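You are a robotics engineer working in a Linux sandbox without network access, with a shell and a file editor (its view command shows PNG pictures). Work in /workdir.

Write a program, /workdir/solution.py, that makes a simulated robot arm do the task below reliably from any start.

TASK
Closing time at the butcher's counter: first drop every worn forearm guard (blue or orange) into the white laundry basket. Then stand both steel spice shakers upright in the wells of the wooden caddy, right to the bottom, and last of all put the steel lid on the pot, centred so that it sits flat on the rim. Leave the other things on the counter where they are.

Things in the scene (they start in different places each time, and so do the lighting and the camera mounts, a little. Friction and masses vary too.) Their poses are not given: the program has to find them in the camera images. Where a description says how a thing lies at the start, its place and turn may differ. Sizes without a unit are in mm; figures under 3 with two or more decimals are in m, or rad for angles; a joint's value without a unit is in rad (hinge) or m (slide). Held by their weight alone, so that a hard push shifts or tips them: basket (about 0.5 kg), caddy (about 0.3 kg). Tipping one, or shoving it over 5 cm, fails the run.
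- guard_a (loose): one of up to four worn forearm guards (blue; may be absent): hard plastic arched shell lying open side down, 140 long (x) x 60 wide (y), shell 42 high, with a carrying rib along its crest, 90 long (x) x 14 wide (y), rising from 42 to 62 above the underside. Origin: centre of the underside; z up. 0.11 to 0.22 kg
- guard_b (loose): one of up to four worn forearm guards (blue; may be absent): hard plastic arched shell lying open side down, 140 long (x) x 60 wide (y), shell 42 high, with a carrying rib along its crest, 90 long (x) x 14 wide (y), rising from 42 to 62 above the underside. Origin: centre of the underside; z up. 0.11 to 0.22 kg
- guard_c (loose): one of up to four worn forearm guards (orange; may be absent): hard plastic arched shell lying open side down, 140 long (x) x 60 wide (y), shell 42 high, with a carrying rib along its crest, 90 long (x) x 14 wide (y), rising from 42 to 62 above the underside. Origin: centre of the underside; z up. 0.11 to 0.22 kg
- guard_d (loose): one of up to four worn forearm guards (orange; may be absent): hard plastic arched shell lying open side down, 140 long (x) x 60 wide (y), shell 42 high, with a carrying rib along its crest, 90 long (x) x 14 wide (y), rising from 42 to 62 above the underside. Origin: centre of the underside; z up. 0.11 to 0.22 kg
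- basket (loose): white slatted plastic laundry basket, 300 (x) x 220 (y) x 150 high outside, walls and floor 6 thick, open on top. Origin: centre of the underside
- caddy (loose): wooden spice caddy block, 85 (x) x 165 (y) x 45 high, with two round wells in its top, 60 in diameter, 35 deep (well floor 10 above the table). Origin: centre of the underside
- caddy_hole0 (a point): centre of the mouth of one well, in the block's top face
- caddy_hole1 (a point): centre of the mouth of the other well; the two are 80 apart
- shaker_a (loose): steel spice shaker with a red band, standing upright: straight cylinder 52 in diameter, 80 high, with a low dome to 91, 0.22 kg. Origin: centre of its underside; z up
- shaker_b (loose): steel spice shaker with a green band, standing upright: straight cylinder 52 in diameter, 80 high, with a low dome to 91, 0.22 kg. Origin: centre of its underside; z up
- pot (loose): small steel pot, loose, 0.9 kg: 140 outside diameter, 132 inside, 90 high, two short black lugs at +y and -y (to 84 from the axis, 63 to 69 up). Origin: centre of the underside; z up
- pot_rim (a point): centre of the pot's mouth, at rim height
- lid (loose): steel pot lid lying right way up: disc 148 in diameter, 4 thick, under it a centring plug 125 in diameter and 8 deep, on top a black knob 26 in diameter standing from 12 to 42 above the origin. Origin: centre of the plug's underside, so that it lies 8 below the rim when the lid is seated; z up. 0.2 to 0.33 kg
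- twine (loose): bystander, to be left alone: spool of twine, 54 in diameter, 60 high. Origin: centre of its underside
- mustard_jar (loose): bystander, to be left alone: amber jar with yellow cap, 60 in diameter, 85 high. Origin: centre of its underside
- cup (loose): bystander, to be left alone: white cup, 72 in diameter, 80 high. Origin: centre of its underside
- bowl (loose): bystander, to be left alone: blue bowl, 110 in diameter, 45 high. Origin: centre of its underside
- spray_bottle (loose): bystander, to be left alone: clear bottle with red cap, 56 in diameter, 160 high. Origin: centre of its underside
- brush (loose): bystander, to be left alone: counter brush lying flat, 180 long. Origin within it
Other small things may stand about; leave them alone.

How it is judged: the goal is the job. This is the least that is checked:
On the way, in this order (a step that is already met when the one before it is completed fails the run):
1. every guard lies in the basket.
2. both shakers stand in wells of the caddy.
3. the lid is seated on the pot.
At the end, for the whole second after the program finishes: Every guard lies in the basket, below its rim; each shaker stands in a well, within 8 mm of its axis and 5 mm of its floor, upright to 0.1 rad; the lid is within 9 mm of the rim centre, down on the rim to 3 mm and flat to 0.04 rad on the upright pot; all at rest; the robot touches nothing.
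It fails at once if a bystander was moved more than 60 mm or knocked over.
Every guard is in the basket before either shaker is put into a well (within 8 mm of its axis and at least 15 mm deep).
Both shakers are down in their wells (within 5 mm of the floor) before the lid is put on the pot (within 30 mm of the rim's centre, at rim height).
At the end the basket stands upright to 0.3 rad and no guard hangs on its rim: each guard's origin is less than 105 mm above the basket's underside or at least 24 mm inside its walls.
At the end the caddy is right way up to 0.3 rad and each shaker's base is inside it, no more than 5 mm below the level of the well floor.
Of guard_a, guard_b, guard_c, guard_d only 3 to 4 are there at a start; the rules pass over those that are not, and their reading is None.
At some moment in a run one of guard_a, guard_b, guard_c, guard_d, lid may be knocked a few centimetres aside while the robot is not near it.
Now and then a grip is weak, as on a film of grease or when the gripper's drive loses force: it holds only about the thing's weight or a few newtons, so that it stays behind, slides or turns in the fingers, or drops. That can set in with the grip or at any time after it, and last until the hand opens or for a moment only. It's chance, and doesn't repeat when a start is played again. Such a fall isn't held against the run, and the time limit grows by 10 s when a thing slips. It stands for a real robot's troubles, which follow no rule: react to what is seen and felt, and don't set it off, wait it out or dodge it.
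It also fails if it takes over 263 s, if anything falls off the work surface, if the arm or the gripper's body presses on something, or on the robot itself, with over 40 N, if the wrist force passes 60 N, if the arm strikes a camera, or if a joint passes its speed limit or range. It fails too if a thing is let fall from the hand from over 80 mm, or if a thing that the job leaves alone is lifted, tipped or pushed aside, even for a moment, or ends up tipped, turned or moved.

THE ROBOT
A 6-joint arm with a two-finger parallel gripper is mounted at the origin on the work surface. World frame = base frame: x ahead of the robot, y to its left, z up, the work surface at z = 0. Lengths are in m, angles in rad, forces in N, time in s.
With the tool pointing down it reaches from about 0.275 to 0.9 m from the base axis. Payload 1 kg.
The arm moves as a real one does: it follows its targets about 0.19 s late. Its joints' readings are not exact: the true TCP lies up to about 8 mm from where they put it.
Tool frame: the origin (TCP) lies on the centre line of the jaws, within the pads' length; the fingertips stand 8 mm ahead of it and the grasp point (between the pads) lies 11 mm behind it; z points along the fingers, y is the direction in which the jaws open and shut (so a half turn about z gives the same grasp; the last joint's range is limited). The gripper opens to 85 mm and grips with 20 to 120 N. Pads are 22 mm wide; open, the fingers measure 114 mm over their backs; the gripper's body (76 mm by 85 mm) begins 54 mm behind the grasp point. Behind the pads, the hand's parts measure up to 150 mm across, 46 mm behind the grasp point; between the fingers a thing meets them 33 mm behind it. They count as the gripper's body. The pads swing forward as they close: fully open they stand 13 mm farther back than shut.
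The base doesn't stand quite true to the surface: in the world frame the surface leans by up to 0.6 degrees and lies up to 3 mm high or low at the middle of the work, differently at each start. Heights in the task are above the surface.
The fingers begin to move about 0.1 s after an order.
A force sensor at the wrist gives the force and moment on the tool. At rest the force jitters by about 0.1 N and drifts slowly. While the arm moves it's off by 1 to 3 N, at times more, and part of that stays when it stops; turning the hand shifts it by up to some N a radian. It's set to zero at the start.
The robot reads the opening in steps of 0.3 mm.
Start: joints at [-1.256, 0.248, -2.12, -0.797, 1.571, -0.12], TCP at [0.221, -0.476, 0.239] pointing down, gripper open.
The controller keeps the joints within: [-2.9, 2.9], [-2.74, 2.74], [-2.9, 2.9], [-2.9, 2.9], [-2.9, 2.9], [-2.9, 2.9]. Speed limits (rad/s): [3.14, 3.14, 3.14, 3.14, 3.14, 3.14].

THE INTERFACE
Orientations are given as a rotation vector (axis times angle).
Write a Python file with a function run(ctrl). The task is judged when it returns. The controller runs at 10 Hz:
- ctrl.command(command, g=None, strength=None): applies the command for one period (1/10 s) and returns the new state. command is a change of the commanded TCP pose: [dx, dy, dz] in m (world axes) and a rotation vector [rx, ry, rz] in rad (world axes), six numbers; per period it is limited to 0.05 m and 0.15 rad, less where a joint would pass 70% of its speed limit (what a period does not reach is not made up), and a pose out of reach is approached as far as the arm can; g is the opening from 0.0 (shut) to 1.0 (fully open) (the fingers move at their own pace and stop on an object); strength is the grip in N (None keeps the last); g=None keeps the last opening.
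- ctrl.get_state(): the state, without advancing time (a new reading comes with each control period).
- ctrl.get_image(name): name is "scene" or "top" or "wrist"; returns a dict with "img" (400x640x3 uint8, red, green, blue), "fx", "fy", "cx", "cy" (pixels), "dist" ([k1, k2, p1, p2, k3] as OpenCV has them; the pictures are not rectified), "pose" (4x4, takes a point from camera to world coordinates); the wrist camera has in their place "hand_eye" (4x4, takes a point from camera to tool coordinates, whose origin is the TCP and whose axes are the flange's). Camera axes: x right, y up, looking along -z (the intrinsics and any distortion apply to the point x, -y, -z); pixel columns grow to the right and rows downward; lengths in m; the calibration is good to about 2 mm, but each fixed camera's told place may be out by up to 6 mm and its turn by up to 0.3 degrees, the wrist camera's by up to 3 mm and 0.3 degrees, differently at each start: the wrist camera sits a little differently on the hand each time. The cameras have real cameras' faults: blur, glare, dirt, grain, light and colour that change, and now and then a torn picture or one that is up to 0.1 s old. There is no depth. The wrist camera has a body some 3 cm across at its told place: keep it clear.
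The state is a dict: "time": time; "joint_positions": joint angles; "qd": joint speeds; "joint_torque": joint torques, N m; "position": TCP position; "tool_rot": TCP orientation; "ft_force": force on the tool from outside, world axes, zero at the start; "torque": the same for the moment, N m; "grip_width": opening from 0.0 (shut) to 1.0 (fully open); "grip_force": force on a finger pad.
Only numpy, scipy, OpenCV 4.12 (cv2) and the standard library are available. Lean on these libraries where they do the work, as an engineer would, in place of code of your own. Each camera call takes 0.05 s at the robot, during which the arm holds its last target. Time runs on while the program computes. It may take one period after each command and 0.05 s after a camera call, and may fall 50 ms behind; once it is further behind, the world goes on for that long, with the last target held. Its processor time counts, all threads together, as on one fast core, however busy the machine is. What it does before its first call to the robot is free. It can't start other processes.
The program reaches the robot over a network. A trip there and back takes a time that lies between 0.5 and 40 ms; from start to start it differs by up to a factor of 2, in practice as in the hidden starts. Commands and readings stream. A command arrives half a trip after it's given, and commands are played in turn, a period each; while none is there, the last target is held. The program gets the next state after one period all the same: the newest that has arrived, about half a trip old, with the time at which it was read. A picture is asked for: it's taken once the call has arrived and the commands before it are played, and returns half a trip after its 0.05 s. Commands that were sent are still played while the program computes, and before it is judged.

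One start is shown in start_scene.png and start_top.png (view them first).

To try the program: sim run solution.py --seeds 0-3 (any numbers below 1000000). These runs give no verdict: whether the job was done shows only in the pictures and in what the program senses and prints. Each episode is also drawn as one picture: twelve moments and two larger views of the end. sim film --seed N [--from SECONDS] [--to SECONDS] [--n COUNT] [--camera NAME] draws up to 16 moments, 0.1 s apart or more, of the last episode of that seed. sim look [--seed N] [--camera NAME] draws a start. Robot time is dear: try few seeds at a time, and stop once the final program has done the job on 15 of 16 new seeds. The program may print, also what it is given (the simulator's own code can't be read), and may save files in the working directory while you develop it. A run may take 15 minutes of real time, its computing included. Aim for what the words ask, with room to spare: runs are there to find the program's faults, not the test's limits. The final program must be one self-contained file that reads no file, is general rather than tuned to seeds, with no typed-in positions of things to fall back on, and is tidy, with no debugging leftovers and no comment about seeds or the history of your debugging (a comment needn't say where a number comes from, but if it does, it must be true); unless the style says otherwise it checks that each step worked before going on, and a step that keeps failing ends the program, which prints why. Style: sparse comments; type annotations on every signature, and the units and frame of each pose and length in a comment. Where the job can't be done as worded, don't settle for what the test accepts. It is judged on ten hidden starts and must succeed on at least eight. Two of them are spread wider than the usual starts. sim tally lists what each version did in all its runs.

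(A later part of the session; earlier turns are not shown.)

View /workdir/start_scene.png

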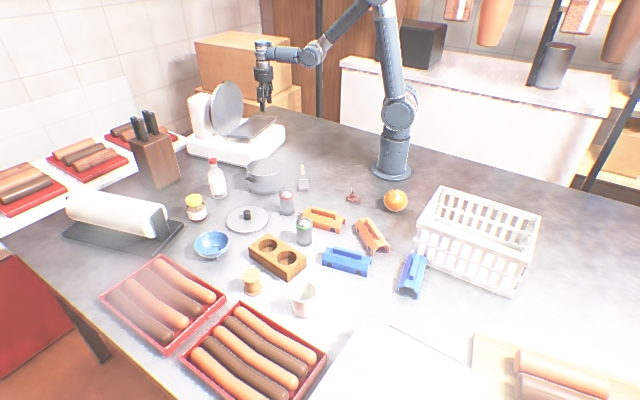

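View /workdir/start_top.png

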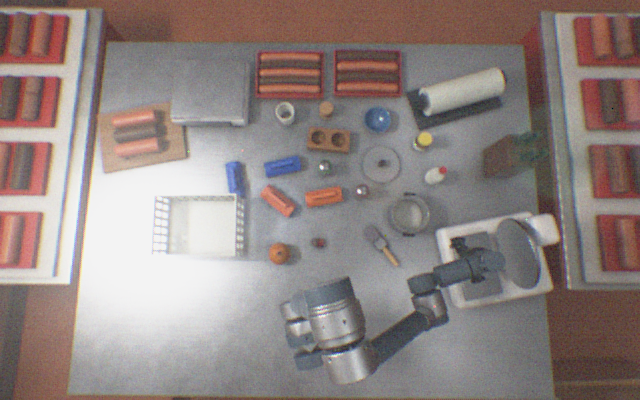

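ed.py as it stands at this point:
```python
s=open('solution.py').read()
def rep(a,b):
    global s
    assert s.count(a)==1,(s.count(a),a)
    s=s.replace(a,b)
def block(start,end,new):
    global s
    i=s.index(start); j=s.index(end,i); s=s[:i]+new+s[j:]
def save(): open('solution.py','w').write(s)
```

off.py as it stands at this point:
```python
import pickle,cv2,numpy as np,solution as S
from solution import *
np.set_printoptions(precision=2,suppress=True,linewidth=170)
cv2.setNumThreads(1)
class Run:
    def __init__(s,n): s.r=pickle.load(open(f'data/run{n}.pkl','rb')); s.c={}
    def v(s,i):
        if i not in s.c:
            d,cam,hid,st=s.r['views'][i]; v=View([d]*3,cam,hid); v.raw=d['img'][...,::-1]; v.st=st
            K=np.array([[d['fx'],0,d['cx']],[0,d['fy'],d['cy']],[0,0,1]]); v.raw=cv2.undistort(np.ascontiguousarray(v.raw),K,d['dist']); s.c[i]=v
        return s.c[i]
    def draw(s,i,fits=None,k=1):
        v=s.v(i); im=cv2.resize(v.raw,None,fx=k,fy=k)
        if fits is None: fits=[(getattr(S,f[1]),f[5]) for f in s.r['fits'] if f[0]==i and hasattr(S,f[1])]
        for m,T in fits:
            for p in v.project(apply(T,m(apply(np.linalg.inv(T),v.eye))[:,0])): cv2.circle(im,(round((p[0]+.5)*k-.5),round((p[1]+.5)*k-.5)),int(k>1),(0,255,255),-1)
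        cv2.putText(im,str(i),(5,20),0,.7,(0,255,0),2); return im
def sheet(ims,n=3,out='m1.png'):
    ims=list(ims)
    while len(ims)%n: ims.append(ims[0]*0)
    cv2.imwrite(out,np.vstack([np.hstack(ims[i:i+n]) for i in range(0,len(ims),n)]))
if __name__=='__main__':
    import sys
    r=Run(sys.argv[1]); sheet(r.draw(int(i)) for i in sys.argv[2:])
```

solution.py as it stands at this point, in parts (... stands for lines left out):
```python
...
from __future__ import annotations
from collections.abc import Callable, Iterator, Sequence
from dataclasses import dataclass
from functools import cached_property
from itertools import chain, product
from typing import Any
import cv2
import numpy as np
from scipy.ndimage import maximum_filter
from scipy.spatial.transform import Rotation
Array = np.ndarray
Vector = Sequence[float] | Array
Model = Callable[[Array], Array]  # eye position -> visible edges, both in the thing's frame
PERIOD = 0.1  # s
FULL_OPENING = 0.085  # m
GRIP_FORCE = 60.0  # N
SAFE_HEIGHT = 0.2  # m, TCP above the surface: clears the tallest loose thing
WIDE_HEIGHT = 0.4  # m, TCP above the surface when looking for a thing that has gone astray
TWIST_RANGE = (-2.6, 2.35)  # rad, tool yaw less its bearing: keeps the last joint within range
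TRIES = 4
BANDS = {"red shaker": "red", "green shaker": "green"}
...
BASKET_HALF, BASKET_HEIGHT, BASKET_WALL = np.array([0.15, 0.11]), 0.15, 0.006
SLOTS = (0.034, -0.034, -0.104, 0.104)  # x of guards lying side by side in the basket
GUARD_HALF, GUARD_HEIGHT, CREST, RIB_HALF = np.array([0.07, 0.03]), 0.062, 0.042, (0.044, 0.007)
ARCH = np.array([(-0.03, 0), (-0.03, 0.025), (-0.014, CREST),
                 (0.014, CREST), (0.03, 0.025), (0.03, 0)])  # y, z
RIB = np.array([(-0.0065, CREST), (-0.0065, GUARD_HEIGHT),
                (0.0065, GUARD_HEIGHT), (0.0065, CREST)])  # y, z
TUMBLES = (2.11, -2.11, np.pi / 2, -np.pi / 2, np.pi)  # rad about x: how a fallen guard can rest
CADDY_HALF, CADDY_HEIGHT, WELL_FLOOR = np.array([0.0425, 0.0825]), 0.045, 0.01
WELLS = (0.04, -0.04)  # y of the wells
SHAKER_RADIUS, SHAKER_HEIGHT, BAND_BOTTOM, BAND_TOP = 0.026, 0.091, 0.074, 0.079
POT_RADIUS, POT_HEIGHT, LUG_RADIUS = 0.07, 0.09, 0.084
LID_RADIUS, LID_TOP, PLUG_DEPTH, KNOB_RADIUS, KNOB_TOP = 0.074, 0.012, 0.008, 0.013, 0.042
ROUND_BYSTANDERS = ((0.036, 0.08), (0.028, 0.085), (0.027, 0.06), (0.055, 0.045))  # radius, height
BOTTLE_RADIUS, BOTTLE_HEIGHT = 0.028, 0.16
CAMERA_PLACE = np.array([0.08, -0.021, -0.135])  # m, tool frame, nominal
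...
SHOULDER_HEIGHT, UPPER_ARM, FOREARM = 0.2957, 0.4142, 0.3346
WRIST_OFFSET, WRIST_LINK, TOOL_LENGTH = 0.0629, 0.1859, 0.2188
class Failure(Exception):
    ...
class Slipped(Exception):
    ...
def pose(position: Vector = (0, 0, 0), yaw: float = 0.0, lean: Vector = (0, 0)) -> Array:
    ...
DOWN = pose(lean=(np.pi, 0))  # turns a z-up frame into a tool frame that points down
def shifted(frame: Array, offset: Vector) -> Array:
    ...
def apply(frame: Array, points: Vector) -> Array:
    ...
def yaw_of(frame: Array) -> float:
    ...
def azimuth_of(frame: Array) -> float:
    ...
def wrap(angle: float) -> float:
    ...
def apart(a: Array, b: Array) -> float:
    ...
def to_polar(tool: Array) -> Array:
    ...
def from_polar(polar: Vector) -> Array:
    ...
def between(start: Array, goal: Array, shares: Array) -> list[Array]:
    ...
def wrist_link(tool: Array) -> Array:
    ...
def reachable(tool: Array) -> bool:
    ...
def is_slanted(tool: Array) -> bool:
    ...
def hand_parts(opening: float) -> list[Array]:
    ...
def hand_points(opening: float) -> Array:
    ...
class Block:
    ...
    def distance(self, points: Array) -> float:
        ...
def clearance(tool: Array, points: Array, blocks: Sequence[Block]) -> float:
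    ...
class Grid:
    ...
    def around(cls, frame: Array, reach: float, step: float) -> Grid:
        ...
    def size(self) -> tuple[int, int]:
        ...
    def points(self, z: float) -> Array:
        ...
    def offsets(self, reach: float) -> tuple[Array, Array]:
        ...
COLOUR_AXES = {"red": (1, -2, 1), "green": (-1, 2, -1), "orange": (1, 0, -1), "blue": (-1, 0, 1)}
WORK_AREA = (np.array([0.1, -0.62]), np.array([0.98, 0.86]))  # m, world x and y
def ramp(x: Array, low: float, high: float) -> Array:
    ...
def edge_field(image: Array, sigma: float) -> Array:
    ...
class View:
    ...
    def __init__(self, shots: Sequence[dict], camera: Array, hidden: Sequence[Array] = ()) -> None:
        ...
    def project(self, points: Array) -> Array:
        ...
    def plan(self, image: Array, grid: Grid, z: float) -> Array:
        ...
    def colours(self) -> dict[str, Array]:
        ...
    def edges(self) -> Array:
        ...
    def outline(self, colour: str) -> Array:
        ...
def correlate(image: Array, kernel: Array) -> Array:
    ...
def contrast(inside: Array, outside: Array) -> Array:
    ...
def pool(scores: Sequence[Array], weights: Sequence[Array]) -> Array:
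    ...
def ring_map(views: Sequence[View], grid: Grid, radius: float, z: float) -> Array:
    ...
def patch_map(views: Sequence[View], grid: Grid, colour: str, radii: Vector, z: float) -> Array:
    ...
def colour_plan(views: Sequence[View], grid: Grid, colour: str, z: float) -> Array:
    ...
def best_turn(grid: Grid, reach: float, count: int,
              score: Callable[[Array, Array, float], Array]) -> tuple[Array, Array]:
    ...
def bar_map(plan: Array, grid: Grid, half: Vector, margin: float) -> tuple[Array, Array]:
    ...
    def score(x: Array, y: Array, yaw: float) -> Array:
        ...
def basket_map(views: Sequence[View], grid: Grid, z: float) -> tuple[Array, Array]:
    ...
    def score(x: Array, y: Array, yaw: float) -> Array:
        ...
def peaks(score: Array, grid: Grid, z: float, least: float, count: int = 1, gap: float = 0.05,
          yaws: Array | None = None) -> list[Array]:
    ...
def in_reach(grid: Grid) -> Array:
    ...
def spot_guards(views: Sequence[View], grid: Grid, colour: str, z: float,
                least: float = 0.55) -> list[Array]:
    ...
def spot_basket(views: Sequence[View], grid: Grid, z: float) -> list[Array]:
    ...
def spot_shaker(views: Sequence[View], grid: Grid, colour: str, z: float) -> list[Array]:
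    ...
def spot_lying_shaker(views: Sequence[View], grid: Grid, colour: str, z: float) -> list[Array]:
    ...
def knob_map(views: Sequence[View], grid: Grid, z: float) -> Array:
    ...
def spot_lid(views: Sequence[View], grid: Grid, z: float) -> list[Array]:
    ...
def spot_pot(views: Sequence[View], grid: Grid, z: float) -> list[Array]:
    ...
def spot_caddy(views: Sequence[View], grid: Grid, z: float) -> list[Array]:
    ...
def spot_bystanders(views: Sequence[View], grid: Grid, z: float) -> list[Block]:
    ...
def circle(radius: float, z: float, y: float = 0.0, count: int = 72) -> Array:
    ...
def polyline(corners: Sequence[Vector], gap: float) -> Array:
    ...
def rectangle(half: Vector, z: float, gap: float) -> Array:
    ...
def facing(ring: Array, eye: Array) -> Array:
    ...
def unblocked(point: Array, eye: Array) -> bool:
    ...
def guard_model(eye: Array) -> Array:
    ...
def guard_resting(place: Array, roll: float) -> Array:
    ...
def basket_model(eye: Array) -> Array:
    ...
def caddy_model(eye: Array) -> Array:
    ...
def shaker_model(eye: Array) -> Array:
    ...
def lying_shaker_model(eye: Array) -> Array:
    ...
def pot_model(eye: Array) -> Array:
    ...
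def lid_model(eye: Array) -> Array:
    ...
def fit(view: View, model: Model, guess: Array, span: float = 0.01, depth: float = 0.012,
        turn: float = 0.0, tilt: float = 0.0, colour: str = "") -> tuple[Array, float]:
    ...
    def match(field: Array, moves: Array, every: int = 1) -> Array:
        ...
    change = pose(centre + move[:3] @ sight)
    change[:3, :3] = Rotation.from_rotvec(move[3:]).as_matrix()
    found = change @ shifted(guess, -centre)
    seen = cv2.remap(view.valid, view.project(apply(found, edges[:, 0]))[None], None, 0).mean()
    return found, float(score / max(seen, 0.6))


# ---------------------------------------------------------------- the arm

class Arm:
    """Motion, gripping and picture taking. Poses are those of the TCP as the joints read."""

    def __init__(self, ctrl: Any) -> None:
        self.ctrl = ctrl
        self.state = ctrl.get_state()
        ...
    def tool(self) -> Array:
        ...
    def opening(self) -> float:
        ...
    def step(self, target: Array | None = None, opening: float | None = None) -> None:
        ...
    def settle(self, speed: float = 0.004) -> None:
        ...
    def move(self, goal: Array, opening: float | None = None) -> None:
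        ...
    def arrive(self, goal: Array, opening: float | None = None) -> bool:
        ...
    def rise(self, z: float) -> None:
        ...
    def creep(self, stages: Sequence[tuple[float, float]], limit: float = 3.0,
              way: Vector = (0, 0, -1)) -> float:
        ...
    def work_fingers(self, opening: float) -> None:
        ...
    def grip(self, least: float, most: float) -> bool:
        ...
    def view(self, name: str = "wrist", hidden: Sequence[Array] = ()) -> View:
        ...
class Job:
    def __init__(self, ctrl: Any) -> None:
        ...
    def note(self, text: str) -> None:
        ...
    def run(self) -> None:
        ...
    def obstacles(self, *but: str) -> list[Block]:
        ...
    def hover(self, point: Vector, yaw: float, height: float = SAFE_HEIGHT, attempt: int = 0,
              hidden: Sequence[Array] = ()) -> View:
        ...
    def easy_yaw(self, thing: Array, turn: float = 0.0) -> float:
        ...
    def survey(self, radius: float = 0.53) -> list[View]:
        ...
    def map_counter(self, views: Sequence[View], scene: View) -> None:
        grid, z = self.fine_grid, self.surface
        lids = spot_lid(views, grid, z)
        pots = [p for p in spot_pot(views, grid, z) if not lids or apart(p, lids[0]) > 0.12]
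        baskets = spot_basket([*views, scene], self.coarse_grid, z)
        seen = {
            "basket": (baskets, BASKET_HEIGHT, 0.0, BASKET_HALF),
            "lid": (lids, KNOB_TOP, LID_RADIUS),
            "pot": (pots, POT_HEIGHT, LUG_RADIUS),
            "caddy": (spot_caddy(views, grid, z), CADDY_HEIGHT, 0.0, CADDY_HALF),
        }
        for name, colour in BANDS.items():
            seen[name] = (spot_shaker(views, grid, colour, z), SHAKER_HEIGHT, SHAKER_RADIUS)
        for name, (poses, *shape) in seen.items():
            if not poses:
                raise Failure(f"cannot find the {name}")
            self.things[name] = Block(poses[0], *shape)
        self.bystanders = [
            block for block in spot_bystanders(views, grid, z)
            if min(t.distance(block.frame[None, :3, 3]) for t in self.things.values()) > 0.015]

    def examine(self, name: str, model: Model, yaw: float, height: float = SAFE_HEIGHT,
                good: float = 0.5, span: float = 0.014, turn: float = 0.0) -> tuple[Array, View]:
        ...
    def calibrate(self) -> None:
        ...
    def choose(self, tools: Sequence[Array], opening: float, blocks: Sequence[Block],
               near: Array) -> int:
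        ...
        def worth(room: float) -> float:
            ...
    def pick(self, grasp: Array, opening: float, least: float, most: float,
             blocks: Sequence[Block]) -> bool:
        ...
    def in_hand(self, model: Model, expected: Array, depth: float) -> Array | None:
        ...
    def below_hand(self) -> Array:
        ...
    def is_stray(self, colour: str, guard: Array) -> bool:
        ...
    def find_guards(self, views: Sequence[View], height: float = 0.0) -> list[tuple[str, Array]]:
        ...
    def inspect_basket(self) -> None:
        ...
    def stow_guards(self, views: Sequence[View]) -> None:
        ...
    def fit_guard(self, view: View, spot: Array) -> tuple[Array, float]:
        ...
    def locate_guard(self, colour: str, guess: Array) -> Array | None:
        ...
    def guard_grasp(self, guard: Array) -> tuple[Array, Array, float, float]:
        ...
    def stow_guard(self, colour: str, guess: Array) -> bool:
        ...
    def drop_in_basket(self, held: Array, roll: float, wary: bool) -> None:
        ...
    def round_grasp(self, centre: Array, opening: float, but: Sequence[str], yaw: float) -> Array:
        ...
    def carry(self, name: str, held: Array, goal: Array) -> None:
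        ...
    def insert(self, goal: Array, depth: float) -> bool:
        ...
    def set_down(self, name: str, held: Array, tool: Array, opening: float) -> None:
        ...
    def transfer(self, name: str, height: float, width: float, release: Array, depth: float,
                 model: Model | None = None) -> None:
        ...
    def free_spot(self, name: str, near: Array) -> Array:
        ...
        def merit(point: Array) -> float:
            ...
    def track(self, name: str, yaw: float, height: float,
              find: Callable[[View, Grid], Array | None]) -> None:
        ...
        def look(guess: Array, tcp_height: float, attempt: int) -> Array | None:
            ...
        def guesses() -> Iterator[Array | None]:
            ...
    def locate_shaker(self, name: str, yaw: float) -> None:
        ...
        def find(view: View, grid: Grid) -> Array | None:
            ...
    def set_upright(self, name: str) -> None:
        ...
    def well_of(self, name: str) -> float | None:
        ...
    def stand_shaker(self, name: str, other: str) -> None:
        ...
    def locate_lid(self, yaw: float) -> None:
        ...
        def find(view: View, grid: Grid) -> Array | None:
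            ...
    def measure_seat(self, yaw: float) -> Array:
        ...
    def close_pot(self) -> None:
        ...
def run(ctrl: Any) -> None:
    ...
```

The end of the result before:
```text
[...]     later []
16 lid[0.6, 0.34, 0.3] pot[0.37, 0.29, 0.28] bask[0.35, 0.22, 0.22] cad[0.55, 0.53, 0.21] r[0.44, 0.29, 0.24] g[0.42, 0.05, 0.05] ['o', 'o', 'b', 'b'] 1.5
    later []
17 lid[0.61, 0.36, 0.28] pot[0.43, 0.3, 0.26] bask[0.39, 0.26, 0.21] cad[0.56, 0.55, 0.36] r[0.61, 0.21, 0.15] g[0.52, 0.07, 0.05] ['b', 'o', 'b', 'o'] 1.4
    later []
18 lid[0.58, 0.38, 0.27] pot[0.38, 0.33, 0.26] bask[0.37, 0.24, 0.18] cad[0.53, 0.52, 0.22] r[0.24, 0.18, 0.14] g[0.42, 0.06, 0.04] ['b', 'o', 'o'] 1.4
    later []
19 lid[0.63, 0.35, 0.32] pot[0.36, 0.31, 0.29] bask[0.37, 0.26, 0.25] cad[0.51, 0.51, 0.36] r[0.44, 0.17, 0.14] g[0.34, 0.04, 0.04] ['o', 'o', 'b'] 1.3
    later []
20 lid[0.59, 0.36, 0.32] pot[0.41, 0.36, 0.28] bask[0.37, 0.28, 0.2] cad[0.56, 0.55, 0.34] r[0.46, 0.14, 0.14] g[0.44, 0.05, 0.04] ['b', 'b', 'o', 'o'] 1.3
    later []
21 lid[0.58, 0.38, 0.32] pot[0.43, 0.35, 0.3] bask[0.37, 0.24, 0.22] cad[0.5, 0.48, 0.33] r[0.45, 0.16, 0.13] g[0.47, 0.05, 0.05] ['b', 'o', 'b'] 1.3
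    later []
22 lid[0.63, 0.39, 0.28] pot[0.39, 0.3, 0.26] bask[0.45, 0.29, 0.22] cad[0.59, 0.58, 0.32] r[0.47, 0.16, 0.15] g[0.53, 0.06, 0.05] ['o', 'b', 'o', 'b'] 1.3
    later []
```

```bash
cd /workdir; python3 - <<'E'
from ed import *
rep('''# ---------------------------------------------------------------- the arm
''','''def by_match(views: Sequence[View], model: Model, spots: Sequence[Array],
             colour: str = "") -> list[Array]:
    """Rough poses, sorted by how well the model matches in the views nearest to each."""
    def match(spot: Array) -> float:
        nearest = sorted(views, key=lambda view: np.linalg.norm(view.eye - spot[:3, 3]))[:2]
        return max(fit(view, model, spot, colour=colour)[1] for view in nearest)
    return sorted(spots, key=match, reverse=True)


# ---------------------------------------------------------------- the arm
''')
rep('"pot": (pots, POT','"pot": (by_match(views, pot_model, pots), POT')
rep('''            seen[name] = (spot_shaker(views, grid, colour, z), SHAKER_HEIGHT, SHAKER_RADIUS)
''','''            spots = by_match(views, shaker_model, spot_shaker(views, grid, colour, z), colour)
            seen[name] = (spots, SHAKER_HEIGHT, SHAKER_RADIUS)
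''')
save()
E
cat > t4.py <<'E'
from off import *
import sys,time
_f=S.fit; log=[]
def f(v,m,*a,**k):
    r=_f(v,m,*a,**k); log.append((m.__name__[0],round(r[1],2))); return r
S.fit=f
for k in sys.argv[1:]:
    R=Run(k); j=Job.__new__(Job); j.surface=0;j.things={};j.fine_grid=Grid(*WORK_AREA,.0025);j.coarse_grid=Grid(*WORK_AREA,.004)
    vs=[R.v(i) for i in (2,3,4,5,6,0)]; log.clear(); t=time.time(); j.map_counter(vs,R.v(1))
    print(k,[f'{a[0]}{max(a[1],b[1])}' for a,b in zip(log[::2],log[1::2])],round(time.time()-t,1))
E
python3 t4.py 0 1 2 3 4 5 12 13 14 15 16 17 18 19 20 21 22; sed -n '/^class Arm/,$p' solution.py
```

```text
0 ['p0.52', 'p0.36', 'p0.26', 's0.67', 's0.14', 's0.65'] 2.9
1 ['p0.51', 'p0.28', 'p0.2', 's0.66', 's0.07', 's0.66'] 2.8
2 ['p0.47', 'p0.3', 'p0.29', 's0.67', 's0.05', 's0.65'] 2.8
3 ['p0.46', 'p0.37', 'p0.25', 's0.66', 's0.01', 's0.66'] 2.8
4 ['p0.48', 'p0.35', 'p0.18', 's0.66', 's0.21', 's0.65'] 2.8
5 ['p0.47', 'p0.32', 'p0.3', 's0.67', 's0.21', 's0.65'] 2.8
12 ['p0.43', 'p0.3', 'p0.18', 's0.67', 's0.06', 's0.67'] 2.9
13 ['p0.53', 'p0.35', 'p0.28', 's0.68', 's0.1', 's0.67'] 2.9
14 ['p0.49', 'p0.36', 'p0.21', 's0.66', 's0.1', 's0.66'] 2.8
15 ['p0.53', 'p0.33', 'p0.18', 's0.66', 's0.08', 's0.63'] 3.0
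16 ['p0.46', 'p0.37', 'p0.22', 's0.66', 's0.04', 's0.66'] 2.8
17 ['p0.53', 'p0.27', 'p0.23', 's0.67', 's0.08', 's0.66'] 2.9
18 ['p0.49', 'p0.33', 'p0.34', 's0.65', 's0.05', 's0.66'] 2.8
19 ['p0.44', 'p0.36', 'p0.28', 's0.67', 's0.0', 's0.65'] 2.8
20 ['p0.52', 'p0.4', 'p0.28', 's0.67', 's0.15', 's0.67'] 2.9
21 ['p0.47', 'p0.39', 'p0.15', 's0.67', 's0.0', 's0.67'] 2.9
22 ['p0.54', 'p0.29', 'p0.28', 's0.68', 's0.1', 's0.65'] 2.9
class Arm:
    """Motion, gripping and picture taking. Poses are those of the TCP as the joints read."""

    def __init__(self, ctrl: Any) -> None:
        self.ctrl = ctrl
        self.state = ctrl.get_state()
        self.target = self.tool
        self.held_width: float | None = None  # m
        self.camera_offset = np.zeros(3)  # m, tool frame: correction of the told hand-eye place

    @property
    def tool(self) -> Array:
        frame = pose(self.state["position"])
        frame[:3, :3] = Rotation.from_rotvec(self.state["tool_rot"]).as_matrix()
        return frame

    @property
    def opening(self) -> float:
        return self.state["grip_width"] * FULL_OPENING  # m

    def step(self, target: Array | None = None, opening: float | None = None) -> None:
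        """One period towards a target pose and an opening (m)."""
        target = self.target if target is None else target
        turn = Rotation.from_matrix(target[:3, :3] @ self.target[:3, :3].T).as_rotvec()
        share = None if opening is None else opening / FULL_OPENING
        self.state = self.ctrl.command([*(target - self.target)[:3, 3], *turn], share, GRIP_FORCE)
        self.target = target
        if self.held_width is not None and self.opening < 0.4 * self.held_width:
            self.held_width = None
            raise Slipped

    def settle(self, speed: float = 0.004) -> None:
        """Wait until no joint turns faster than speed (rad/s)."""
        for period in range(20):
            self.step()
            if period >= 2 and np.abs(self.state["qd"]).max() < speed:
                return

    def move(self, goal: Array, opening: float | None = None) -> None:
        """Move smoothly to a pose through free space."""
        distance = sum(np.linalg.norm(np.diff(
            [p[:3, 3] for p in between(self.target, goal, np.linspace(0, 1, 5))], axis=0), axis=1))
        change = to_polar(goal) - to_polar(self.target)
        angle = max(abs(change[3]), abs(change[3] + change[0])) + np.linalg.norm(change[4:])
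        duration = max(distance / 0.27, np.sqrt(4.5 * distance), angle / 0.9, np.sqrt(angle))  # s
        time = np.linspace(0, 1, int(duration / PERIOD) + 2)[1:]
        for target in between(self.target, goal, time * time * (3 - 2 * time)):
            self.step(target, opening)

    def arrive(self, goal: Array, opening: float | None = None) -> bool:
        """Come to rest at a pose, making up for what the controller leaves out; say if it got there."""
        for _ in range(3):
            self.move(goal, opening)
            self.settle(0.008)
            error = np.abs(self.tool - goal)
            if error[:3, 3].max() < 0.0015 and error.max() < 0.005:
                return True
            self.settle(0.001)
            self.target = self.tool
        return False

    def rise(self, z: float) -> None:
        """Go straight up to height z (m, world), if below it."""
        if z > self.target[2, 3] + 0.001:
            self.move(shifted(self.target, (0, 0, z - self.target[2, 3])))

    def creep(self, stages: Sequence[tuple[float, float]], limit: float = 3.0,
              way: Vector = (0, 0, -1)) -> float:
        """Advance along way (world) by each distance (m) at its speed (m/s), until a contact of
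        limit (N). Returns the distance (m) covered."""
        start, rest, way = self.target, np.array(self.state["ft_force"]), np.asarray(way)
        strides = []
        for distance, speed in stages:
            count = int(np.ceil(max(distance, 0) / (speed * PERIOD)))
            strides += [distance / max(count, 1)] * count
        for stride in [*strides, 0, 0, 0]:
            self.step(shifted(self.target, stride * way))
            force = self.state["ft_force"] - rest
            if -force @ way > limit or np.linalg.norm(force) > limit + 7:
                self.step(shifted(self.target, ((self.tool - self.target)[:3, 3] @ way) * way))
                self.step()
                break
        return float((self.target - start)[:3, 3] @ way)

    def work_fingers(self, opening: float) -> None:
        """Open or shut towards an opening (m) and wait for the fingers to stop."""
        self.held_width = None
        for period in range(15):
            before = self.opening
            self.step(opening=opening)
            if period >= 2 and abs(self.opening - before) < 0.0005:
                return

    def grip(self, least: float, most: float) -> bool:
        """Shut the fingers; say whether they firmly hold a thing least to most (m) wide."""
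        self.work_fingers(0.0)
        if least < self.opening < most and self.state["grip_force"] > GRIP_FORCE / 2:
            self.held_width = self.opening
        return self.held_width is not None

    def view(self, name: str = "wrist", hidden: Sequence[Array] = ()) -> View:
        """A camera's view, less the fingers and the convex things hidden (corners: m, world)."""
        shots = [self.ctrl.get_image(name) for _ in range(3)]
        if name != "wrist":
            return View(shots, np.asarray(shots[0]["pose"]))
        self.state = self.ctrl.get_state()
        tool = self.tool
        camera = tool @ shifted(np.asarray(shots[0]["hand_eye"]), self.camera_offset)
        fingers = [apply(tool, part) for part in hand_parts(self.opening)]
        return View(shots, camera, [*fingers, *hidden])


# ---------------------------------------------------------------- the job

class Job:
    def __init__(self, ctrl: Any) -> None:
        self.arm = Arm(ctrl)
        self.surface = 0.0  # m, world z of the work surface as the arm reads it
        self.things: dict[str, Block] = {}
        self.bystanders: list[Block] = []
        self.cover = np.zeros(len(SLOTS))  # share of each slot that guards take up
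        self.free_wells = list(WELLS)
        self.fine_grid = Grid(*WORK_AREA, 0.0025)
        self.coarse_grid = Grid(*WORK_AREA, 0.004)

    def note(self, text: str) -> None:
        print(f"{self.arm.state['time']:6.1f} s  {text}")

    def run(self) -> None:
        top, scene = self.arm.view("top"), self.arm.view("scene")
        self.arm.rise(0.36)
        views = [*self.survey(), top]
        try:
            self.map_counter(views, scene)
        except Failure as failure:
            self.note(f"{failure}: looking again")
            views += self.survey(0.45) + self.survey(0.6)
            self.map_counter(views, scene)
        self.calibrate()
        self.stow_guards(views)
        self.stand_shaker("red shaker", "green shaker")
        self.stand_shaker("green shaker", "red shaker")
        self.close_pot()

    # -- looking

    def obstacles(self, *but: str) -> list[Block]:
        return [block for name, block in self.things.items() if name not in but] + self.bystanders

    def hover(self, point: Vector, yaw: float, height: float = SAFE_HEIGHT, attempt: int = 0,
              hidden: Sequence[Array] = ()) -> View:
        """A wrist view of a point (m, world), the TCP at height (m) above the surface.

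        Later attempts look from a little aside, to get round glare and dirt on the lens.
        """
        z = self.surface + height + 0.015 * attempt
        ahead = CAMERA_PLACE[0] - 0.2 * (z - CAMERA_PLACE[2] - point[2])
        aside = (0, 0.05, -0.05)[attempt % 3]
        goal = pose([*point[:2], z], yaw) @ pose((-ahead, CAMERA_PLACE[1] + aside, 0)) @ DOWN
        polar = to_polar(goal)
        polar[1], polar[3] = np.clip(polar[1], 0.29, 0.82), np.clip(polar[3], *TWIST_RANGE)
        self.arm.rise(self.surface + SAFE_HEIGHT)
        self.arm.arrive(from_polar(polar), FULL_OPENING)
        return self.arm.view(hidden=hidden)

    def easy_yaw(self, thing: Array, turn: float = 0.0) -> float:
        """The tool yaw (rad), turn from the thing's or opposite, that needs least wrist travel."""
        azimuth = azimuth_of(thing)
        twists = [wrap(yaw_of(thing) + turn + flip - azimuth) for flip in (0, np.pi)]
        now = to_polar(self.arm.target)[3]
        return azimuth + min((t for t in twists if abs(t) < 2.2), key=lambda t: abs(t - now / 2))

    def survey(self, radius: float = 0.53) -> list[View]:
        """Views straight down from an arc of a radius (m) round the base, from its nearer end."""
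        azimuths = np.linspace(-0.68, 0.96, 5)
        self.arm.rise(self.surface + SAFE_HEIGHT)
        views = []
        for azimuth in azimuths[::-1] if self.arm.target[1, 3] > 0 else azimuths:
            lean = 0.3 * np.array([np.sin(azimuth), -np.cos(azimuth)])
            self.arm.arrive(from_polar([azimuth, radius, 0.52, 0, *lean]), FULL_OPENING)
            views.append(self.arm.view())
        return views

    def map_counter(self, views: Sequence[View], scene: View) -> None:
        grid, z = self.fine_grid, self.surface
        lids = spot_lid(views, grid, z)
        pots = [p for p in spot_pot(views, grid, z) if not lids or apart(p, lids[0]) > 0.12]
        baskets = spot_basket([*views, scene], self.coarse_grid, z)
        seen = {
            "basket": (baskets, BASKET_HEIGHT, 0.0, BASKET_HALF),
            "lid": (lids, KNOB_TOP, LID_RADIUS),
            "pot": (by_match(views, pot_model, pots), POT_HEIGHT, LUG_RADIUS),
            "caddy": (spot_caddy(views, grid, z), CADDY_HEIGHT, 0.0, CADDY_HALF),
        }
        for name, colour in BANDS.items():
            spots = by_match(views, shaker_model, spot_shaker(views, grid, colour, z), colour)
            seen[name] = (spots, SHAKER_HEIGHT, SHAKER_RADIUS)
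        for name, (poses, *shape) in seen.items():
            if not poses:
                raise Failure(f"cannot find the {name}")
            self.things[name] = Block(poses[0], *shape)
        self.bystanders = [
            block for block in spot_bystanders(views, grid, z)
            if min(t.distance(block.frame[None, :3, 3]) for t in self.things.values()) > 0.015]

    def examine(self, name: str, model: Model, yaw: float, height: float = SAFE_HEIGHT,
                good: float = 0.5, span: float = 0.014, turn: float = 0.0) -> tuple[Array, View]:
        """Measure a thing's pose from above, the TCP at height (m); also returns the view.

        Looks again, and searches wider than span (m), while the match is below good.
        """
        thing, tried = self.things[name], []
        outline = np.concatenate([circle(SHAKER_RADIUS, z)[:, 0] for z in (0.035, BAND_TOP)])
        shakers = [apply(self.things[shaker].frame, outline) for shaker in BANDS
                   if apart(self.things[shaker].frame, thing.frame) < 0.15]
        for attempt in range(3):
            view = self.hover(apply(thing.frame, (0, 0, thing.height)), yaw, height, attempt, shakers)
            found, score = fit(view, model, thing.frame, span + 0.008 * attempt, 0.012, turn)
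            tried.append((score, found, view))
            if score > good:
                break
        score, found, view = max(tried, key=lambda result: result[0])
        if score < 0.25:
            raise Failure(f"cannot measure the {name}")
        thing.frame = found
        return found, view

    def calibrate(self) -> None:
        """Find the wrist camera's sideways offset from two views of the caddy, turned far apart."""
        azimuth = azimuth_of(self.things["caddy"].frame)
        places, axes = [], []
        for twist in (1.3, -1.3):
            caddy, _ = self.examine("caddy", caddy_model, azimuth + twist, turn=0.12)
            places.append(caddy[:3, 3])
            axes.append(self.arm.tool[:2, :2])
        offset = np.linalg.solve(axes[0] - axes[1], (places[1] - places[0])[:2])
        if np.linalg.norm(offset) < 0.008:
            self.arm.camera_offset[:2] = offset
        self.surface = float(np.mean(places, axis=0)[2])

    # -- handling

    def choose(self, tools: Sequence[Array], opening: float, blocks: Sequence[Block],
               near: Array) -> int:
        """Index of the tool pose that has room for the hand at an opening (m) and is most like near."""
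        def worth(room: float) -> float:
            return 2 * min(room, 0.008) + 0.3 * min(room, 0.02)

        points, wanted, costs = hand_points(opening), to_polar(near), []
        for tool in tools:
            change = to_polar(tool) - wanted
            costs.append(0.001 * abs(change[3]) + 0.02 * np.linalg.norm(change[4:])
                         + 0.1 * apart(tool, near))
        blocks = [block for block in blocks if apart(block.frame, tools[0]) < 0.55]
        best, best_merit = None, -np.inf
        for index in np.argsort(costs):
            if worth(1.0) - costs[index] <= best_merit:
                break
            ready = tools[index] @ pose((0, 0, -0.04))
            if all(map(reachable, (tools[index], ready, shifted(ready, (0, 0, 0.15))))):
                wrist = clearance(pose(), wrist_link(tools[index]), blocks) - 0.06
                merit = worth(min(clearance(tools[index], points, blocks), wrist)) - costs[index]
                if merit > best_merit:
                    best, best_merit = int(index), merit
        if best is None:
            raise Failure(f"no grasp at {tools[0][:3, 3].round(3)} is within reach")
        return best

    def pick(self, grasp: Array, opening: float, least: float, most: float,
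             blocks: Sequence[Block]) -> bool:
        """Approach a tool pose at an opening (m) and grip a thing least to most (m) wide."""
        arm = self.arm
        standoff = 0.038 if clearance(grasp, hand_points(opening), blocks) > 0.005 else 0.11
        ready = grasp @ pose((0, 0, -standoff))
        above = shifted(ready, (0, 0, max(arm.target[2, 3] - ready[2, 3], 0)))
        if not (arm.arrive(above, opening) and arm.arrive(ready)):
            return False
        covered = arm.creep([(standoff - 0.006, 0.032), (0.006, 0.02)], 4.0, grasp[:3, 2])
        gripped = covered > standoff - 0.007 and arm.grip(least, most)
        if not gripped:
            arm.work_fingers(opening)
        if not gripped or is_slanted(grasp):
< truncated lines 300-439 >
...)
                if may_nudge or basket.distance(guess[None, :3, 3]) < 0.07:
                    self.inspect_basket()
        return True

    def drop_in_basket(self, held: Array, roll: float, wary: bool) -> None:
        """Lower the held guard (pose in the tool frame) into the freest slot, rolled by roll (rad).

        If wary, or if the guard has shifted in the hand, the way is felt from above the rim.
        """
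        arm, basket = self.arm, self.things["basket"].frame
        for index in np.argsort(np.maximum(self.cover, 0.15), kind="stable"):
            # Beside a wall the hand leans inward, to keep the knuckles clear of the rim.
            lean = -0.25 * np.sign(SLOTS[index]) * (abs(SLOTS[index]) > 0.05)
            place = (SLOTS[index], 0, BASKET_WALL + 0.01 + GUARD_HALF[1] * abs(lean))
            tools = [guard_resting(basket @ pose(place, yaw, (0, lean)), roll) @ np.linalg.inv(held)
                     for yaw in (np.pi / 2, -np.pi / 2)]
            twist = to_polar(arm.target)[3]
            release = min(filter(reachable, tools), default=None,
                          key=lambda tool: abs(to_polar(tool)[3] - twist))
            if release is None:
                continue
            above = shifted(release, (0, 0, BASKET_HEIGHT + 0.025))
            arm.rise(above[2, 3])
            if not arm.arrive(above):
                continue
            now = self.in_hand(guard_model, held, 0.006)
            as_planned = now is not None and np.abs(now - held).max() < 0.005
            brisk = as_planned and not wary and self.cover[index] <= 0.15
            margin = GUARD_HEIGHT if brisk else BASKET_HEIGHT
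            arm.move(shifted(release, (0, 0, margin)))
            arm.settle(0.03)
            short = margin - arm.creep([(margin, 0.033)], 4.0)
            if short < 0.06:
                arm.work_fingers(min(arm.opening + 0.02, FULL_OPENING))
                self.cover[index] += 1
                arm.rise(self.surface + SAFE_HEIGHT + 0.02)
                if wary or short > 0.015:
                    self.inspect_basket()
                return
        raise Failure("the guard finds no room in the basket")

    # -- round things: shakers and lid

    def round_grasp(self, centre: Array, opening: float, but: Sequence[str], yaw: float) -> Array:
        """A roomy tool pose down the z axis of centre, jaws level, as near to yaw as may be."""
        turns = yaw - yaw_of(centre) + np.arange(36) * np.pi / 18
        tools = [centre @ pose(yaw=turn) @ DOWN for turn in turns]
        level = [tool for tool in tools if abs(tool[2, 1]) < 0.1]
        return level[self.choose(level, opening, self.obstacles(*but), tools[0])]

    def carry(self, name: str, held: Array, goal: Array) -> None:
        """Carry a round thing (pose held, tool frame) to a tool pose, no higher than is needed."""
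        arm = self.arm
        sag = -0.012  # m, in case it slides down in the fingers
        underside = apply(held, circle(self.things[name].radius, sag, count=24)[:, 0])
        points = np.vstack([hand_points(arm.opening), underside])
        start, blocks = arm.target, self.obstacles(name)
        lowest = max(goal[2, 3], start[2, 3] + 0.02)
        for z in lowest + np.arange(0, 0.2, 0.015):
            ends = [shifted(end, (0, 0, z - end[2, 3])) for end in (start, goal)]
            path = between(*ends, np.linspace(0, 1, 25))
            if min(clearance(tool, points, blocks) for tool in path) > 0.016:
                break
        arm.rise(z)
        if not (arm.arrive(ends[1]) and (z == goal[2, 3] or arm.arrive(goal))):
            raise Failure(f"cannot reach the place for the {name}")

    def insert(self, goal: Array, depth: float) -> bool:
        """Feel the way down to a tool pose at which the held thing sits depth (m) deep in its seat."""
        arm = self.arm
        for aside in ((0, 0), (0.004, 0), (-0.004, 0), (0, 0.004), (0, -0.004)):
            standoff = arm.target[2, 3] - goal[2, 3] - depth
            arm.move(shifted(goal, (*aside, depth + standoff)))
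            arm.settle(0.01)
            covered = arm.creep([(standoff - 0.005, 0.025), (0.011, 0.014),
                                 (depth - 0.011, 0.025), (0.012, 0.012)])
            if covered > standoff + min(depth / 2, 0.007):
                return True
            arm.rise(arm.target[2, 3] + 0.006)
        return False

    def set_down(self, name: str, held: Array, tool: Array, opening: float) -> None:
        """Put the held thing (pose in the tool frame) down at a tool pose; open to opening (m)."""
        self.carry(name, held, shifted(tool, (0, 0, 0.035)))
        self.arm.creep([(0.043, 0.02)])
        self.arm.work_fingers(opening)

    def transfer(self, name: str, height: float, width: float, release: Array, depth: float,
                 model: Model | None = None) -> None:
        """Grip a round thing width (m) across, the TCP height (m) above its origin, and seat it.

        release is the tool pose at which it would sit in its seat, which is depth (m) deep.
        Given a model, the thing is measured again in the hand.
        Afterwards the thing's pose is a guess at where it has ended up.
        """
        thing, opening = self.things[name], width + 0.018
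        grasp = self.round_grasp(thing.frame @ pose((0, 0, height)), opening, [name], yaw_of(release))
        held = np.linalg.inv(grasp) @ thing.frame
        seat = release[:3, 3] - (0, 0, height)
        try:
            if not self.pick(grasp, opening, width - 0.007, width + 0.005, self.obstacles(name)):
                self.note(f"no firm grip on the {name}")
                return
            self.carry(name, held, shifted(release, (0, 0, depth + 0.03)))
            now = self.in_hand(model, held, 0.018) if model else None
            goal = release if now is None else shifted(release, seat - (release @ now)[:3, 3])
            if self.insert(goal, depth):
                self.arm.work_fingers(opening)
                thing.frame = pose(seat)
            else:
                self.note(f"the {name} does not go in: setting it down")
                spot = self.free_spot(name, thing.frame)
                self.set_down(name, held, spot @ pose((0, 0, height), yaw_of(grasp)) @ DOWN, opening)
                thing.frame = spot
        except Slipped:
            self.note(f"the {name} slipped")
            thing.frame = self.below_hand()

    def free_spot(self, name: str, near: Array) -> Array:
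        """A pose on the surface, close to near, with room for a round thing."""
        grid = Grid.around(near, 0.16, 0.02)
        cells = grid.points(self.surface)
        radius = np.linalg.norm(cells, axis=2)
        blocks, needed = self.obstacles(name), self.things[name].radius + 0.03

        def merit(point: Array) -> float:
            room = min(block.distance(point[None]) for block in blocks)
            return min(room, needed) - 0.1 * np.linalg.norm(point - near[:3, 3])
        return pose(max(cells[(radius > 0.38) & (radius < 0.72)], key=merit, default=near[:3, 3]))

    def track(self, name: str, yaw: float, height: float,
              find: Callable[[View, Grid], Array | None]) -> None:
        """Measure a thing from height (m), where it is thought to be or else wherever it turns up.

        find gives its pose if a view shows it within a grid.
        """
        thing = self.things[name]

        def look(guess: Array, tcp_height: float, attempt: int) -> Array | None:
            view = self.hover(apply(guess, (0, 0, thing.height / 2)), yaw, tcp_height, attempt)
            return find(view, Grid.around(guess, 0.7 * tcp_height, 0.002))

        def guesses() -> Iterator[Array | None]:
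            yield look(thing.frame, WIDE_HEIGHT, 1)
            for view in self.survey():
                yield find(view, Grid.around(pose(view.eye), 0.34, 0.0025))

        found = look(thing.frame, height, 0)
        if found is None or apart(found, thing.frame) > 0.035:
            leads = (guess for guess in chain([found], guesses()) if guess is not None)
            looks = (look(guess, height, attempt) for guess in leads for attempt in range(3))
            found = next((close for close in looks if close is not None), None)
        if found is None:
            raise Failure(f"cannot find the {name}")
        thing.frame = found

    # -- shakers

    def locate_shaker(self, name: str, yaw: float) -> None:
        colour, z = BANDS[name], self.surface

        def find(view: View, grid: Grid) -> Array | None:
            for spot in spot_shaker([view], grid, colour, z + 0.015):
                found, score = fit(view, shaker_model, spot, 0.008, 0.036, colour=colour)
                if score > 0.42:
                    return found
            fits = [fit(view, lying_shaker_model, spot, 0.008, 0.006, 0.12)
                    for spot in spot_lying_shaker([view], grid, colour, z)]
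            found, score = max(fits, key=lambda result: result[1], default=(None, 0))
            return found if score > 0.42 else None
        self.track(name, yaw, SAFE_HEIGHT, find)

    def set_upright(self, name: str) -> None:
        """Grip a lying shaker with the hand at a slant, swing it upright and stand it down."""
        arm, thing, opening = self.arm, self.things[name], 2 * SHAKER_RADIUS + 0.022
        heading = np.arctan2(thing.frame[1, 2], thing.frame[0, 2])
        middle = pose(apply(thing.frame, (0, 0, 0.058)), heading)
        grasps = [middle @ pose(lean=(0, slant)) @ pose((0, 0, -0.003), flip) @ DOWN
                  for slant in (np.pi / 4, np.pi / 6, np.pi / 9) for flip in (0, np.pi)]
        blocks = self.obstacles(name)
        grasp = grasps[self.choose(grasps, opening, blocks, grasps[0])]
        held, spot = np.linalg.inv(grasp) @ thing.frame, self.free_spot(name, thing.frame)
        tools = [spot @ pose(yaw=turn) @ np.linalg.inv(held) for turn in np.arange(24) * np.pi / 12]
        lifted = shifted(grasp, (0, 0, 0.13))
        tools = [tool for tool in tools if all(map(
            reachable, between(lifted, shifted(tool, (0, 0, 0.11)), np.linspace(0, 1, 8))))] or tools
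        tool = tools[self.choose(tools, opening, blocks, grasp)]
        try:
            if not self.pick(grasp, opening, 0.044, 0.058, blocks):
                self.note(f"no firm grip on the lying {name}")
                return
            arm.move(lifted)
            if not arm.arrive(shifted(tool, (0, 0, 0.11))):
                raise Failure(f"cannot swing the {name} upright")
            arm.move(shifted(tool, (0, 0, 0.025)))
            arm.settle(0.02)
            arm.creep([(0.035, 0.018)])
            arm.work_fingers(opening)
            arm.move(arm.target @ pose((0, 0, -0.05)))
            thing.frame = spot
        except Slipped:
            self.note(f"the {name} slipped")
            thing.frame = self.below_hand()

    def well_of(self, name: str) -> float | None:
        """y (m, caddy frame) of the free well at whose bottom a shaker stands, if any."""
        shaker = np.linalg.inv(self.things["caddy"].frame) @ self.things[name].frame
        if shaker[2, 2] < 0.99 or shaker[2, 3] > WELL_FLOOR + 0.009:
            return None
        return next((y for y in self.free_wells if apart(shaker, pose((0, y, 0))) < 0.02), None)

    def stand_shaker(self, name: str, other: str) -> None:
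        height, width = 0.056, 2 * SHAKER_RADIUS
        caddy = self.things["caddy"].frame
        well = min(self.free_wells, key=lambda y: (
            apart(caddy @ pose((0, y, 0)), self.things[name].frame)
            - apart(caddy @ pose((0, y, 0)), self.things[other].frame)))
        seated = pose((0, well, WELL_FLOOR + height))
        yaw = yaw_of(self.round_grasp(caddy @ seated, width + 0.018, [name, "caddy"],
                                      self.easy_yaw(caddy, np.pi / 2)))
        caddy, _ = self.examine("caddy", caddy_model, yaw, turn=0.08)
        for attempt in range(TRIES + 2):
            self.locate_shaker(name, yaw)
            taken = self.well_of(name)
            if taken is not None:
                self.free_wells.remove(taken)
                self.note(f"{name} stands in a well")
                return
            if attempt > TRIES:
                break
            if self.things[name].frame[2, 2] < 0.5:
                self.set_upright(name)
                continue
            if attempt:
                caddy, _ = self.examine("caddy", caddy_model, yaw, turn=0.16)
            release = pose((caddy @ seated)[:3, 3], yaw) @ DOWN
            self.transfer(name, height, width, release, CADDY_HEIGHT - WELL_FLOOR)
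        raise Failure(f"the {name} does not go into a well")

    # -- lid

    def locate_lid(self, yaw: float) -> None:
        levels = sorted((self.surface, self.surface + POT_HEIGHT - PLUG_DEPTH),
                        key=lambda z: abs(z - self.things["lid"].frame[2, 3]))

        def find(view: View, grid: Grid) -> Array | None:
            fits = []
            for z in levels:
                fits += [fit(view, lid_model, spot, tilt=0.1) for spot in spot_lid([view], grid, z)[:1]]
                if fits and fits[-1][1] > 0.48:
                    return fits[-1][0]
            z = float(np.mean(levels))
            fits += [fit(view, lid_model, knob, 0.006, 0.05, tilt=0.6)
                     for knob in peaks(knob_map([view], grid, z), grid, z, 0.2, 2)]
            found, score = max(fits, key=lambda result: result[1], default=(None, 0))
            return found if score > 0.4 else None
        self.track("lid", yaw, SAFE_HEIGHT + 0.03, find)
        lid = self.things["lid"]
        if np.linalg.norm(lid.frame[:2, 2]) < 0.05:  # less than a lid with its plug on the rim
            lid.frame = pose(lid.frame[:3, 3])

    def measure_seat(self, yaw: float) -> Array:
        """The pose of a lid that sits on the pot."""
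        pot, _ = self.examine("pot", pot_model, yaw, SAFE_HEIGHT + 0.03, good=0.35)
        return shifted(pot, (0, 0, POT_HEIGHT - PLUG_DEPTH))

    def close_pot(self) -> None:
        height, width = 0.025, 2 * KNOB_RADIUS
        yaw = azimuth_of(self.things["pot"].frame)
        seat = self.measure_seat(yaw)
        for attempt in range(TRIES + 1):
            self.locate_lid(yaw)
            lid = self.things["lid"].frame
            if apart(lid, seat) < 0.005 and lid[2, 3] < seat[2, 3] + 0.004 and lid[2, 2] > 0.999:
                self.note("lid sits on the pot")
                return
            if attempt == TRIES:
                break
            if attempt and apart(lid, seat) > 0.12:
                seat = self.measure_seat(yaw)
            release = pose(seat[:3, 3] + (0, 0, height), yaw) @ DOWN
            self.transfer("lid", height, width, release, PLUG_DEPTH, lid_model)
        raise Failure("the lid does not sit on the pot")


def run(ctrl: Any) -> None:
    cv2.setNumThreads(1)
    try:
        Job(ctrl).run()
    except Failure as failure:
        print(f"stopped: {failure}")
```

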